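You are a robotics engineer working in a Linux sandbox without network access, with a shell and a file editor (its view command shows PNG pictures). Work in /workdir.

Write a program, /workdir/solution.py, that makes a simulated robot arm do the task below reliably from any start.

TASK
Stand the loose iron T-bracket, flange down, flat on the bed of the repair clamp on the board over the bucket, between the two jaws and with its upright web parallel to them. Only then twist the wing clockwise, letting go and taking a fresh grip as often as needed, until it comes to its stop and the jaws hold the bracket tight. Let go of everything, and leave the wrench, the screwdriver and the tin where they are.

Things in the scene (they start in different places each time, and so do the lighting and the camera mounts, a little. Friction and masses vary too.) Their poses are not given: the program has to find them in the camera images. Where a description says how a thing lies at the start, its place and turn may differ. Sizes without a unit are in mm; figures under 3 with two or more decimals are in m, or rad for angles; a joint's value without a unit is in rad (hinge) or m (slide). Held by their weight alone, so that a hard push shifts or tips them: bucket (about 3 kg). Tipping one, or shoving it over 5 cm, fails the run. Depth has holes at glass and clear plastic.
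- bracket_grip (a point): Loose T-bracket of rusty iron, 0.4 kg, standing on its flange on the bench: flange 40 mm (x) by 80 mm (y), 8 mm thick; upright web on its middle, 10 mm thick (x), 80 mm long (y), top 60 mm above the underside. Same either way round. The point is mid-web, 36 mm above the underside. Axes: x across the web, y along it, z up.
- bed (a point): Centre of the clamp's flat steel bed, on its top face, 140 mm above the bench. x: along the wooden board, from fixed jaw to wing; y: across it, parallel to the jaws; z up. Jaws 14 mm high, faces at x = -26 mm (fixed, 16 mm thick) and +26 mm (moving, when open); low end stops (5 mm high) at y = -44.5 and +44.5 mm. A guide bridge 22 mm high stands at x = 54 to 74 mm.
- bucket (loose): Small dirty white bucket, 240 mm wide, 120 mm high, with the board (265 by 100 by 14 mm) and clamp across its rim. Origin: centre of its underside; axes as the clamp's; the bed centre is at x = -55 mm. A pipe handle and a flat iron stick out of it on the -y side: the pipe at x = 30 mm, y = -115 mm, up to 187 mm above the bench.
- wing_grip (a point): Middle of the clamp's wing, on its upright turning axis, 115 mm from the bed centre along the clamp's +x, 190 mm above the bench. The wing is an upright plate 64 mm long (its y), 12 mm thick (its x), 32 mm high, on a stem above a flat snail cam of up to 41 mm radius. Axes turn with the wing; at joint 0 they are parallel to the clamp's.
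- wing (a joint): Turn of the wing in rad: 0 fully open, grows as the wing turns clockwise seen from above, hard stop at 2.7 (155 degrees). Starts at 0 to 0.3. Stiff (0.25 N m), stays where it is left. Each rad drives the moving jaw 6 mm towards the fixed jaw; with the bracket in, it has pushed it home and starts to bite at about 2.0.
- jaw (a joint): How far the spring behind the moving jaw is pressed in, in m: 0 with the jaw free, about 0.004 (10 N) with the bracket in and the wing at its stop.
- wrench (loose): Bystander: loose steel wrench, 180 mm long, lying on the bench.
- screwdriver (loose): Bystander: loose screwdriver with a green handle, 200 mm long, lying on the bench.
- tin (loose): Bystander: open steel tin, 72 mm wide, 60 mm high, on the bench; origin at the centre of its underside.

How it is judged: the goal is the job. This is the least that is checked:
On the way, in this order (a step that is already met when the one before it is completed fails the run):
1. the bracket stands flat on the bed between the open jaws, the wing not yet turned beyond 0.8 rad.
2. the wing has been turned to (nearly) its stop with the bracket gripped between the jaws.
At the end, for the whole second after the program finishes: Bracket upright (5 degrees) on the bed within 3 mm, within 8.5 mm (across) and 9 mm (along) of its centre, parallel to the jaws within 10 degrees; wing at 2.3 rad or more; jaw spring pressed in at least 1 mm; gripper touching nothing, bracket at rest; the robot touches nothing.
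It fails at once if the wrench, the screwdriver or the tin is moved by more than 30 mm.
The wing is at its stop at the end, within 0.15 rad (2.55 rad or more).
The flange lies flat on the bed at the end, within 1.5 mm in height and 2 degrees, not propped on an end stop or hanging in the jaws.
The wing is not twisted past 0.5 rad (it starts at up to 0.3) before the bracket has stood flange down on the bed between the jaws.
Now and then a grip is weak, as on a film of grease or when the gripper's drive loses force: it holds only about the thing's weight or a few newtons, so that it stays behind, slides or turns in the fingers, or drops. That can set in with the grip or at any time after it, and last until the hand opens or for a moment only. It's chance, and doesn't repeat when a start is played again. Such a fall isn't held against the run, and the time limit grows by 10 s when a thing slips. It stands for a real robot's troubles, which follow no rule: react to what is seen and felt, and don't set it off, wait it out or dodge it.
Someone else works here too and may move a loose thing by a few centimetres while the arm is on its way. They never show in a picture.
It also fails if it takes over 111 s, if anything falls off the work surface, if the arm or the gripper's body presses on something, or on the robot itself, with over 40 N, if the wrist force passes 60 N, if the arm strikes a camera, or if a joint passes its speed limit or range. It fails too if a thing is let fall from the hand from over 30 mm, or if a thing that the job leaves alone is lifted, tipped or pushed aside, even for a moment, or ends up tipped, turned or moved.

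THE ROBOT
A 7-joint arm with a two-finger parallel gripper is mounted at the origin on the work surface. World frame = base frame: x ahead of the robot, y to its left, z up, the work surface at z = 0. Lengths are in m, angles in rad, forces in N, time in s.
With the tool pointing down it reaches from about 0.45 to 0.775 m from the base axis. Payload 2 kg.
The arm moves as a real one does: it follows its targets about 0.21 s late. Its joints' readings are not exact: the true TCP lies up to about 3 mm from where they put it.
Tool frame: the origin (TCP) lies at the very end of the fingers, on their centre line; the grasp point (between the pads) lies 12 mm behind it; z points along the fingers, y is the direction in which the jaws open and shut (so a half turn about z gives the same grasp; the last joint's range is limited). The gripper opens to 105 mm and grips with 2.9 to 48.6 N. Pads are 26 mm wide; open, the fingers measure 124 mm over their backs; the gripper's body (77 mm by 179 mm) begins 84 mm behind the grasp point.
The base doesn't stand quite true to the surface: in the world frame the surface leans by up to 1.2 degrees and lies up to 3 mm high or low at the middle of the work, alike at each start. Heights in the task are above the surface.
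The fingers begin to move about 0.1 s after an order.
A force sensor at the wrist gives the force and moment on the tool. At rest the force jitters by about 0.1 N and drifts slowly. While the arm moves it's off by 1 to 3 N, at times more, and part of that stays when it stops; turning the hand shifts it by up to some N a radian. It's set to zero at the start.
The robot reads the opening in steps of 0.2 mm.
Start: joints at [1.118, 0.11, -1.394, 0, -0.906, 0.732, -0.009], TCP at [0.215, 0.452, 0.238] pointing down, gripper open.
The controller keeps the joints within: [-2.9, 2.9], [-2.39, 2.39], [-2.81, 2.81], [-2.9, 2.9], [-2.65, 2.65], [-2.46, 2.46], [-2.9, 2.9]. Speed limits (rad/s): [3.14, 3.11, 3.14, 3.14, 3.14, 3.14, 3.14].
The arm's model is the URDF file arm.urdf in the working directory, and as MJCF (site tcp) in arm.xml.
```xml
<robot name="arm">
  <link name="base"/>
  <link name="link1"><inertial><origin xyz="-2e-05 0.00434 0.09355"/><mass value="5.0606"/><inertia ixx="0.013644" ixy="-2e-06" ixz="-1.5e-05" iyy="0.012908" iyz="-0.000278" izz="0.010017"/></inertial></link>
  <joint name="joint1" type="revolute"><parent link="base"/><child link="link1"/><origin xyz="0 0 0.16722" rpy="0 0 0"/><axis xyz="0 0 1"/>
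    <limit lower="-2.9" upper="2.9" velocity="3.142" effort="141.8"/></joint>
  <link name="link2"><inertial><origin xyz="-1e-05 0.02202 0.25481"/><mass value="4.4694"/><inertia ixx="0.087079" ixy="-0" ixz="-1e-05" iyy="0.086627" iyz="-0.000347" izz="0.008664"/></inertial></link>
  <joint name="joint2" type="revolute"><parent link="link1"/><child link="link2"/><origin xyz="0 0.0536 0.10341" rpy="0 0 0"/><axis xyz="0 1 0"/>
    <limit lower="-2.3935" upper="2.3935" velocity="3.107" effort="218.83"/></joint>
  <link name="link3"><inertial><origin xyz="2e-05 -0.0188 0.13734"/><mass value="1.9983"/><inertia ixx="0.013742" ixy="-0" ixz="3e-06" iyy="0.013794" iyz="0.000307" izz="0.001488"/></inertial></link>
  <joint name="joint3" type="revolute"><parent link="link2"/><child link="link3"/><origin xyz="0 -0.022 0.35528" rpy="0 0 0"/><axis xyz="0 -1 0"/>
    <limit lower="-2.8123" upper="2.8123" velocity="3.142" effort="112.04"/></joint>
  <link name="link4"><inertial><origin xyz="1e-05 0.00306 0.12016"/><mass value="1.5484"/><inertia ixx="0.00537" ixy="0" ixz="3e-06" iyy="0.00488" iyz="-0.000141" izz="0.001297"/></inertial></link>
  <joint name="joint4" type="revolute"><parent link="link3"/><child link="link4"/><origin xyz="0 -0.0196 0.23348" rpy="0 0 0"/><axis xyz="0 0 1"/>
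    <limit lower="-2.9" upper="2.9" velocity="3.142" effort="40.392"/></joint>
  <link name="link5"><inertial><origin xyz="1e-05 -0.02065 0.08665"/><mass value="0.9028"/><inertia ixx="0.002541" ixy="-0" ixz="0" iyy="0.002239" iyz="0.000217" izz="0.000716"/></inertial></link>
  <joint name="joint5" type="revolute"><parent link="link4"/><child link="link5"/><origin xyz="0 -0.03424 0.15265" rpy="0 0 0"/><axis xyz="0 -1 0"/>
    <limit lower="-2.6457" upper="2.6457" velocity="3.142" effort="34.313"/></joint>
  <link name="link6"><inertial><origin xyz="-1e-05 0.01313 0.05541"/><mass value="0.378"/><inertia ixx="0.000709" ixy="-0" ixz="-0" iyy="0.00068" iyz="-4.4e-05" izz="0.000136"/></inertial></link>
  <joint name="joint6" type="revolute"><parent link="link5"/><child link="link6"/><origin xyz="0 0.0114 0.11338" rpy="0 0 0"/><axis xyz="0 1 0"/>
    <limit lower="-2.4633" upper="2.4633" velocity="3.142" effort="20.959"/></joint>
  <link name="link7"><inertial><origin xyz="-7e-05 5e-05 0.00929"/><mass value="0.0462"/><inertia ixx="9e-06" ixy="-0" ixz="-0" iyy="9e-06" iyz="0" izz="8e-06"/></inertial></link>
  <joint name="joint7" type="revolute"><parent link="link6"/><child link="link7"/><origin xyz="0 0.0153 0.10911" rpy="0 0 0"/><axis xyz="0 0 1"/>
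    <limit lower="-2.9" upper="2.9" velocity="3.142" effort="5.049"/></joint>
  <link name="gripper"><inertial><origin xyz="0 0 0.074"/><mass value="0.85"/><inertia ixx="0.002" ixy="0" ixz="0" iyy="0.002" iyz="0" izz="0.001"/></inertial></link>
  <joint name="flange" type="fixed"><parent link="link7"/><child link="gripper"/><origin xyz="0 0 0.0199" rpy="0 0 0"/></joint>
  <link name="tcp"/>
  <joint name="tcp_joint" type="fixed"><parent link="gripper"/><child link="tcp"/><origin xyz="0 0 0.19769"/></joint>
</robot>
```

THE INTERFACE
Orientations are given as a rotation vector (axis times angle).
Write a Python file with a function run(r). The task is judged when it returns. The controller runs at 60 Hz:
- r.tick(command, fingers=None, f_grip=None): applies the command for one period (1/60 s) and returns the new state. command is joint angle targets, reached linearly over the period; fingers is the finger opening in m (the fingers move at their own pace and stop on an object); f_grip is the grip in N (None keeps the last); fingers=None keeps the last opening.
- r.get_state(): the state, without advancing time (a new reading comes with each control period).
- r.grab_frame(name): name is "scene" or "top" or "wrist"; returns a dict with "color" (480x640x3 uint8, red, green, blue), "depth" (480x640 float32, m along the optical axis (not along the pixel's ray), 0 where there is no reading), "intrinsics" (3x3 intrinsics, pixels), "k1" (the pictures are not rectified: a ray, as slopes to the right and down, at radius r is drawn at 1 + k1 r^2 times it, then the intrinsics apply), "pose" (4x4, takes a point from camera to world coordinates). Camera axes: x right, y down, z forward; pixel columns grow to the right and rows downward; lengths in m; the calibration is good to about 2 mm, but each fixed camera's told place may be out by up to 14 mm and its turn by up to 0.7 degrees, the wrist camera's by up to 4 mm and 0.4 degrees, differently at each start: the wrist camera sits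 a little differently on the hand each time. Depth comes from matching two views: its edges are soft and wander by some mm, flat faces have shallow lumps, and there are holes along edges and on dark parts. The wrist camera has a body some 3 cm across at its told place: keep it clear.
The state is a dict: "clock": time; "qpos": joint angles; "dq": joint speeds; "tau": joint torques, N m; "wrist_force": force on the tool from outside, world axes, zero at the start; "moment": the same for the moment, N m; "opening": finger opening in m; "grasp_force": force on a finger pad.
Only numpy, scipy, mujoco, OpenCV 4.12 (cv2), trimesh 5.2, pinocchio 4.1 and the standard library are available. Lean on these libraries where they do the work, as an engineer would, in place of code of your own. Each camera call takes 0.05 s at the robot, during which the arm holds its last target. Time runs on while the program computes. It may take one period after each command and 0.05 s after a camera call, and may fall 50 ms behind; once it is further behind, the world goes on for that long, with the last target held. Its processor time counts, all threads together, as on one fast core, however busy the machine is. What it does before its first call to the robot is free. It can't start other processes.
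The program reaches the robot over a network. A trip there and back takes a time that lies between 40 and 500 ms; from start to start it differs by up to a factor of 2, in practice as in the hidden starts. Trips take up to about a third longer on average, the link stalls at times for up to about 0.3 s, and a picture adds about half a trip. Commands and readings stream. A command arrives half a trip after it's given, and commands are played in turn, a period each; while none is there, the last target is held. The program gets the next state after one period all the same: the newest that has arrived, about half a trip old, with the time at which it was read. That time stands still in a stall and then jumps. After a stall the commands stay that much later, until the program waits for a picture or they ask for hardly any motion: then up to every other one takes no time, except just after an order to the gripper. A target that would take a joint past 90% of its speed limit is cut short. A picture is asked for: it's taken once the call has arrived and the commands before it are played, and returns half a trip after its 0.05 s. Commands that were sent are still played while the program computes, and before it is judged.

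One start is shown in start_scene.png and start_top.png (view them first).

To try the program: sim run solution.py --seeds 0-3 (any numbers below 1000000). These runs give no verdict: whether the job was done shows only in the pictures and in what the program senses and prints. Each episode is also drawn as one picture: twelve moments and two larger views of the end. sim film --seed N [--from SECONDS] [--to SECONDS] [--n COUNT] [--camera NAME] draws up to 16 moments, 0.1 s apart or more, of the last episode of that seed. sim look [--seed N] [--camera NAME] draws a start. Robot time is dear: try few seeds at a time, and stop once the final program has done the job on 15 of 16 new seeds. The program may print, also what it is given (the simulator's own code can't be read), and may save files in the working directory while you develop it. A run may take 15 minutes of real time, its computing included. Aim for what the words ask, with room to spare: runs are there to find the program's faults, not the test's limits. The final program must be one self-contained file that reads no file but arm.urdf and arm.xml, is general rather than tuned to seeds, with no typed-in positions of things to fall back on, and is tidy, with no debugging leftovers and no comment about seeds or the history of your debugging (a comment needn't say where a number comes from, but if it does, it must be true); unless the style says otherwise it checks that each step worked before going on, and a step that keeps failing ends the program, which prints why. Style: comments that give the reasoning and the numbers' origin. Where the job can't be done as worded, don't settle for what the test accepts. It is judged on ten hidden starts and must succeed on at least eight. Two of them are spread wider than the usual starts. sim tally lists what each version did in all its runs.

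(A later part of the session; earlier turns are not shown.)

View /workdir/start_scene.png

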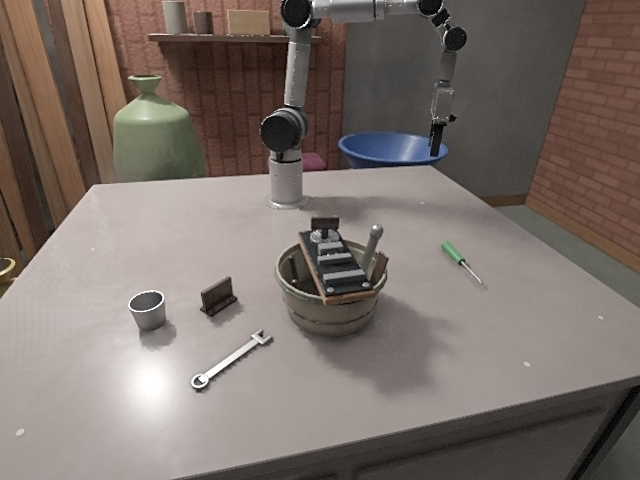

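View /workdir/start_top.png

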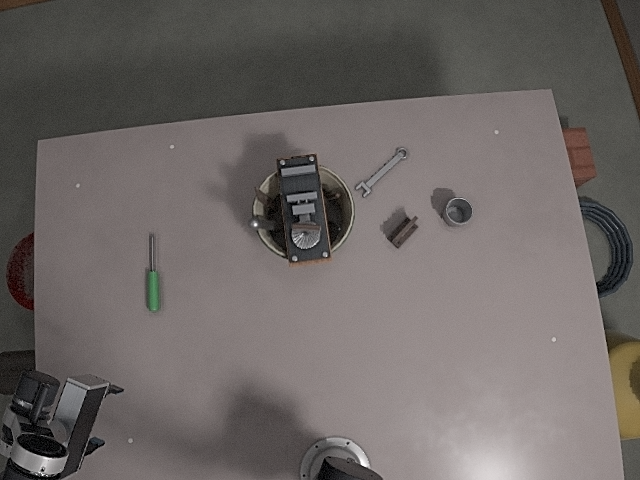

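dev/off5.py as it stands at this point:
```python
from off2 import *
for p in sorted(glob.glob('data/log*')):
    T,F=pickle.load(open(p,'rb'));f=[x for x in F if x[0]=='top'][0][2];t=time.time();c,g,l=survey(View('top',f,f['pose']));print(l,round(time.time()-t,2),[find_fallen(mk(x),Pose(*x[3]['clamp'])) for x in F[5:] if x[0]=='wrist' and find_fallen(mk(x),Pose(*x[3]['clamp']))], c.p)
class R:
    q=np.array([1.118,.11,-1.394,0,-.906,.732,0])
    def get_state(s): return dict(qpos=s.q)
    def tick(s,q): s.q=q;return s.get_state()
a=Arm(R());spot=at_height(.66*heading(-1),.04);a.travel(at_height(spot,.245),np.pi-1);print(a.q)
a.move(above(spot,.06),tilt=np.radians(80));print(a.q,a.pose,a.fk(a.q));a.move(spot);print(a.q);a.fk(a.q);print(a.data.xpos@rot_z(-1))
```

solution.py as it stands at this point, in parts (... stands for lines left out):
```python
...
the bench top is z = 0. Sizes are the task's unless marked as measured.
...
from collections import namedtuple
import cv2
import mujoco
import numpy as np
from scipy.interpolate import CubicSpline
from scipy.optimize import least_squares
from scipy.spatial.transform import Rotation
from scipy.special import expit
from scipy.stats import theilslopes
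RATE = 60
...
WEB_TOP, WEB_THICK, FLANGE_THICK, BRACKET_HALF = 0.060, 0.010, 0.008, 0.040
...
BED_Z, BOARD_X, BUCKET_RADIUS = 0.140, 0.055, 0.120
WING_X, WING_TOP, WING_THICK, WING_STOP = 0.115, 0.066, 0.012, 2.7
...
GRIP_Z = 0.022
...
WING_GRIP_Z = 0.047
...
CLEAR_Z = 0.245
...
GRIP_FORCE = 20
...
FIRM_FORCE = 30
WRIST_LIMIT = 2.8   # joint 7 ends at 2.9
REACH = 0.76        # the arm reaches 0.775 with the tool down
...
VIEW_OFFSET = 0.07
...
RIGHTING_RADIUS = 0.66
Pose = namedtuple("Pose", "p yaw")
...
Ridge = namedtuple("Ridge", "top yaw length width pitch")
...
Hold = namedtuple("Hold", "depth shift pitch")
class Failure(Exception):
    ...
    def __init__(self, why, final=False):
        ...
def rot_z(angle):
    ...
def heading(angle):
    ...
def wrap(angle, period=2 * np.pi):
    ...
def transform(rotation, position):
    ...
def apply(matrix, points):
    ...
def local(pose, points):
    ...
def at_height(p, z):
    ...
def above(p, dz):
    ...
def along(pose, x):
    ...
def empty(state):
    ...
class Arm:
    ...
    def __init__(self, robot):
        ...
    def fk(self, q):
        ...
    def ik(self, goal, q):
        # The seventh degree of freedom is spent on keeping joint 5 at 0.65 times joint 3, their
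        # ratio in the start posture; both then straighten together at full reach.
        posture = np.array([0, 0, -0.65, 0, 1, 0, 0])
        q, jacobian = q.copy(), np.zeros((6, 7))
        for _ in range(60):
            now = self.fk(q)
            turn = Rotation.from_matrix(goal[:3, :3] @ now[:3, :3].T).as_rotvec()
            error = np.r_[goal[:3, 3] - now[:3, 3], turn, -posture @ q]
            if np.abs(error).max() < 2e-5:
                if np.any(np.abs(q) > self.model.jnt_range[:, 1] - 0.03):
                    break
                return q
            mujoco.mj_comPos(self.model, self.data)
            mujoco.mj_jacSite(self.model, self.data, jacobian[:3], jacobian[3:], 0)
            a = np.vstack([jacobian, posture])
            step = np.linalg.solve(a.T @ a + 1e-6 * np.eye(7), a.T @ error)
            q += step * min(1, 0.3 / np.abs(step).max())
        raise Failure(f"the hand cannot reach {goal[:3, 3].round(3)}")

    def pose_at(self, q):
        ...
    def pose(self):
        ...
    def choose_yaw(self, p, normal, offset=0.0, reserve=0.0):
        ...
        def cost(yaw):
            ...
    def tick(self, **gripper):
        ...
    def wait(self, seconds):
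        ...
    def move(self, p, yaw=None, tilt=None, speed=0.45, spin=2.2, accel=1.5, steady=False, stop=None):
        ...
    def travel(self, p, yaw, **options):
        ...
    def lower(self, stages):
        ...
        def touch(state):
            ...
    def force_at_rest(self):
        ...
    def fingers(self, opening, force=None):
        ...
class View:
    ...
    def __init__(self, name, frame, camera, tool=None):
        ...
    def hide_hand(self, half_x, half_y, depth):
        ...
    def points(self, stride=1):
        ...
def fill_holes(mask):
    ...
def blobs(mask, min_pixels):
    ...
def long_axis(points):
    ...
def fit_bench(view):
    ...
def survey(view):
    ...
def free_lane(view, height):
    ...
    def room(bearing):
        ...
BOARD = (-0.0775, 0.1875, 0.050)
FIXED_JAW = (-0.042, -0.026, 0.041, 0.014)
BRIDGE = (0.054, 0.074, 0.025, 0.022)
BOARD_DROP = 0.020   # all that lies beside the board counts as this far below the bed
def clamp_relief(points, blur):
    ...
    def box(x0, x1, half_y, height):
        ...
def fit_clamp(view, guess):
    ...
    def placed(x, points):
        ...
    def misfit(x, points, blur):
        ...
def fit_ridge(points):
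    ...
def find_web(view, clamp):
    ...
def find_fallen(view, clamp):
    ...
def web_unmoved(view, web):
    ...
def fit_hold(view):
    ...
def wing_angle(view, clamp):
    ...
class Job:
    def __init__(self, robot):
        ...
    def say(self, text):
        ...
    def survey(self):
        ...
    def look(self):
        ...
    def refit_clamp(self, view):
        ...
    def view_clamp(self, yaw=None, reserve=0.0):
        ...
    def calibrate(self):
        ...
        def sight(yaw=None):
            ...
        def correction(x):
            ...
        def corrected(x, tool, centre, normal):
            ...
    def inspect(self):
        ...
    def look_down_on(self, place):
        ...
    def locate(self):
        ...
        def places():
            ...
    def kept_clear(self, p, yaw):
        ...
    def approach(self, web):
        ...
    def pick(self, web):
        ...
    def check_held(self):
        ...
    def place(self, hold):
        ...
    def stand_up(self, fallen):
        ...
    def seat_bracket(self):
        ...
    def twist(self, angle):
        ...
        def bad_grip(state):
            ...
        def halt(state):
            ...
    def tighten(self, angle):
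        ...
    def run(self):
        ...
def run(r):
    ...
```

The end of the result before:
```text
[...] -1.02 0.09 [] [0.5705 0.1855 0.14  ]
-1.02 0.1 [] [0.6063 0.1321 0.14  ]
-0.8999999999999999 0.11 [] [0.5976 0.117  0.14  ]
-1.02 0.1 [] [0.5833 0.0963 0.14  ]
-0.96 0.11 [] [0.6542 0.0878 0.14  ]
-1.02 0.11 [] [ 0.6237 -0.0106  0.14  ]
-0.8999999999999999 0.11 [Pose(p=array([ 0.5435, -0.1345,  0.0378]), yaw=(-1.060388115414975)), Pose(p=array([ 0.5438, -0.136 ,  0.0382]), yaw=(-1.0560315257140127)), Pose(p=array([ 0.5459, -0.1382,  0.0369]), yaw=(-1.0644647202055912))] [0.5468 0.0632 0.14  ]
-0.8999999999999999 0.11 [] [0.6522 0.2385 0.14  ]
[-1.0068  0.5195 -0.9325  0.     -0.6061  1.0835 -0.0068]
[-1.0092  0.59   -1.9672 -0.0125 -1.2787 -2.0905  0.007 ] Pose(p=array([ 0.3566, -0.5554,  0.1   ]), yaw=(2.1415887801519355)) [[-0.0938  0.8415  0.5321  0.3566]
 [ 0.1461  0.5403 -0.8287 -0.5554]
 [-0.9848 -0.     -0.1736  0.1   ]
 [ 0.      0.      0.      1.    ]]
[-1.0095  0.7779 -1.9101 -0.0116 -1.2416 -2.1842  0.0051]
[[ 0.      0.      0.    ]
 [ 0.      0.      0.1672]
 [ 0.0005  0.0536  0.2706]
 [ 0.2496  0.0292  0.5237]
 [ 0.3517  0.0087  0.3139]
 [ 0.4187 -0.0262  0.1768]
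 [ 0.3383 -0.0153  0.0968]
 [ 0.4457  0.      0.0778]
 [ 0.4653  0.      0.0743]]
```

```bash
cd /workdir; python - <<'E'
s=open('solution.py').read()
a='''both then straighten together at full reach.
        posture = np.array([0, 0, -0.65, 0, 1, 0, 0])'''
assert a in s
s=s.replace(a,'''both then straighten together at full reach. The ratio shrinks
        # as the hand tilts, or the wrist would fold back on to the camera.
        posture = np.array([0, 0, 0.65 * goal[2, 2], 0, 1, 0, 0])''')
open('solution.py','w').write(s)
E
python dev/off5.py | tail -16
r(){ (echo; echo "$2"; cat dev/inj.py) > dev/i_x.py; cat solution.py dev/i_x.py dev/tail.py > dev/inj_run.py; sim run dev/inj_run.py --seeds $1 | sed 's/np.float64//g'; }
r 12 "MODE='drop';DROP=95"; r 14-15 "MODE='drop';DROP=92"
```

```text
-0.8999999999999999 0.09 [] [0.6522 0.2385 0.14  ]
[-1.0068  0.5195 -0.9325  0.     -0.6061  1.0835 -0.0068]
[-1.0119  0.3524 -2.2821 -0.0151 -0.2576 -1.1468  0.0074] Pose(p=array([ 0.3566, -0.5554,  0.1   ]), yaw=np.float64(2.1415926524703877)) [[-0.0938  0.8415  0.5321  0.3566]
 [ 0.1461  0.5403 -0.8287 -0.5554]
 [-0.9848 -0.     -0.1736  0.1   ]
 [ 0.      0.      0.      1.    ]]
[-1.012   0.5642 -2.218  -0.0138 -0.2503 -1.2872  0.0049]
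[[ 0.      0.      0.    ]
 [ 0.      0.      0.1672]
 [ 0.0006  0.0536  0.2706]
 [ 0.1903  0.0293  0.5709]
 [ 0.2722  0.0087  0.3523]
 [ 0.3259 -0.0262  0.2096]
 [ 0.3383 -0.0153  0.0968]
 [ 0.4457  0.      0.0778]
 [ 0.4653 -0.      0.0743]]
seed 12: ran (59.67 s, 0.4 s of it while the program computed)
  peaks (forces smoothed over 0.04 s; joint_speed as a share of its limit): {'wrist_N': 15.4, 'joint_speed': 0.71}
  printed:
     10.8 s  wrist camera corrected by [-0.1  0.3] mm and [ 0.23 -0.09] degrees
     23.9 s  the bracket dropped from the hand
     44.3 s  bracket at (1.7, -0.4, -0.2) mm from the bed centre, skew -0.6 and slope 0.0 degrees; wing at 0.06 rad
     57.5 s  bracket at (-5.5, 1.5, -0.2) mm from the bed centre, skew 0.1 and slope -0.0 degrees; wing at 2.70 rad
     57.5 s  done: the bracket is clamped, the wing is at its stop and the hand is clear
    data/log_16192180904.pkl
seed 12 drawn, picture: /workdir/pics/film_24_12.png
1 run
seed 14: ran (83.02 s, 0.33 s of it while the program computed)
  peaks (forces smoothed over 0.04 s; joint_speed as a share of its limit): {'wrist_N': 12.93, 'joint_speed': 0.71}
  printed:
     11.2 s  wrist camera corrected by [-2.8  1.4] mm and [0.22 0.05] degrees
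     24.4 s  the bracket dropped from the hand
     26.0 s  the bracket lies on its side
     68.1 s  bracket at (1.5, -0.1, 0.1) mm from the bed centre, skew 0.4 and slope 0.1 degrees; wing at 0.10 rad
     80.9 s  bracket at (-5.5, 2.3, 0.2) mm from the bed centre, skew -0.1 and slope -0.0 degrees; wing at 2.69 rad
     80.9 s  done: the bracket is clamped, the wing is at its stop and the hand is clear
    data/log_16257825131.pkl
seed 15: ran (77.59 s, 0.26 s of it while the program computed)
  peaks (forces smoothed over 0.04 s; joint_speed as a share of its limit): {'wrist_N': 9.81, 'joint_speed': 0.71}
  printed:
     10.3 s  wrist camera corrected by [-0.9 -2.9] mm and [ 0.19 -0.37] degrees
     21.8 s  the bracket dropped from the hand
     23.0 s  the bracket lies on its side
     63.8 s  bracket at (1.1, -0.7, -0.1) mm from the bed centre, skew 0.2 and slope 0.2 degrees; wing at 0.29 rad
     75.8 s  bracket at (-5.2, 1.6, 0.1) mm from the bed centre, skew -0.4 and slope -0.0 degrees; wing at 2.70 rad
     75.8 s  done: the bracket is clamped, the wing is at its stop and the hand is clear
    data/log_16261951341.pkl
seed 14 drawn, picture: /workdir/pics/film_26_14.png
seed 15 drawn, picture: /workdir/pics/film_26_15.png
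2 run
```

```bash
cd /workdir; sim film --seed 14 --from 29 --to 49 --n 16 --camera scene; sim tally | tail -5
```

```text
picture: /workdir/pics/part_1_14.png
version 6, dev/inj_run.py: 1 runs, on seeds 12; peak wrist force 6 N, highest fall 166 mm, largest shift of a thing to be left alone 0 mm
version 7, dev/inj_run.py: 1 runs, on seeds 13; peak wrist force 9 N, highest fall 0 mm, largest shift of a thing to be left alone 0 mm
version 8, dev/inj_run.py: 1 runs, on seeds 12; peak wrist force 15 N, highest fall 168 mm, largest shift of a thing to be left alone 0 mm
version 9, dev/inj_run.py: 2 runs, on seeds 14-15; peak wrist force 13 N, highest fall 190 mm, largest shift of a thing to be left alone 22 mm
The program as it stands hasn't run.
```

View /workdir/pics/part_1_14.png

View /workdir/pics/film_26_15.png

View /workdir/pics/film_26_14.png

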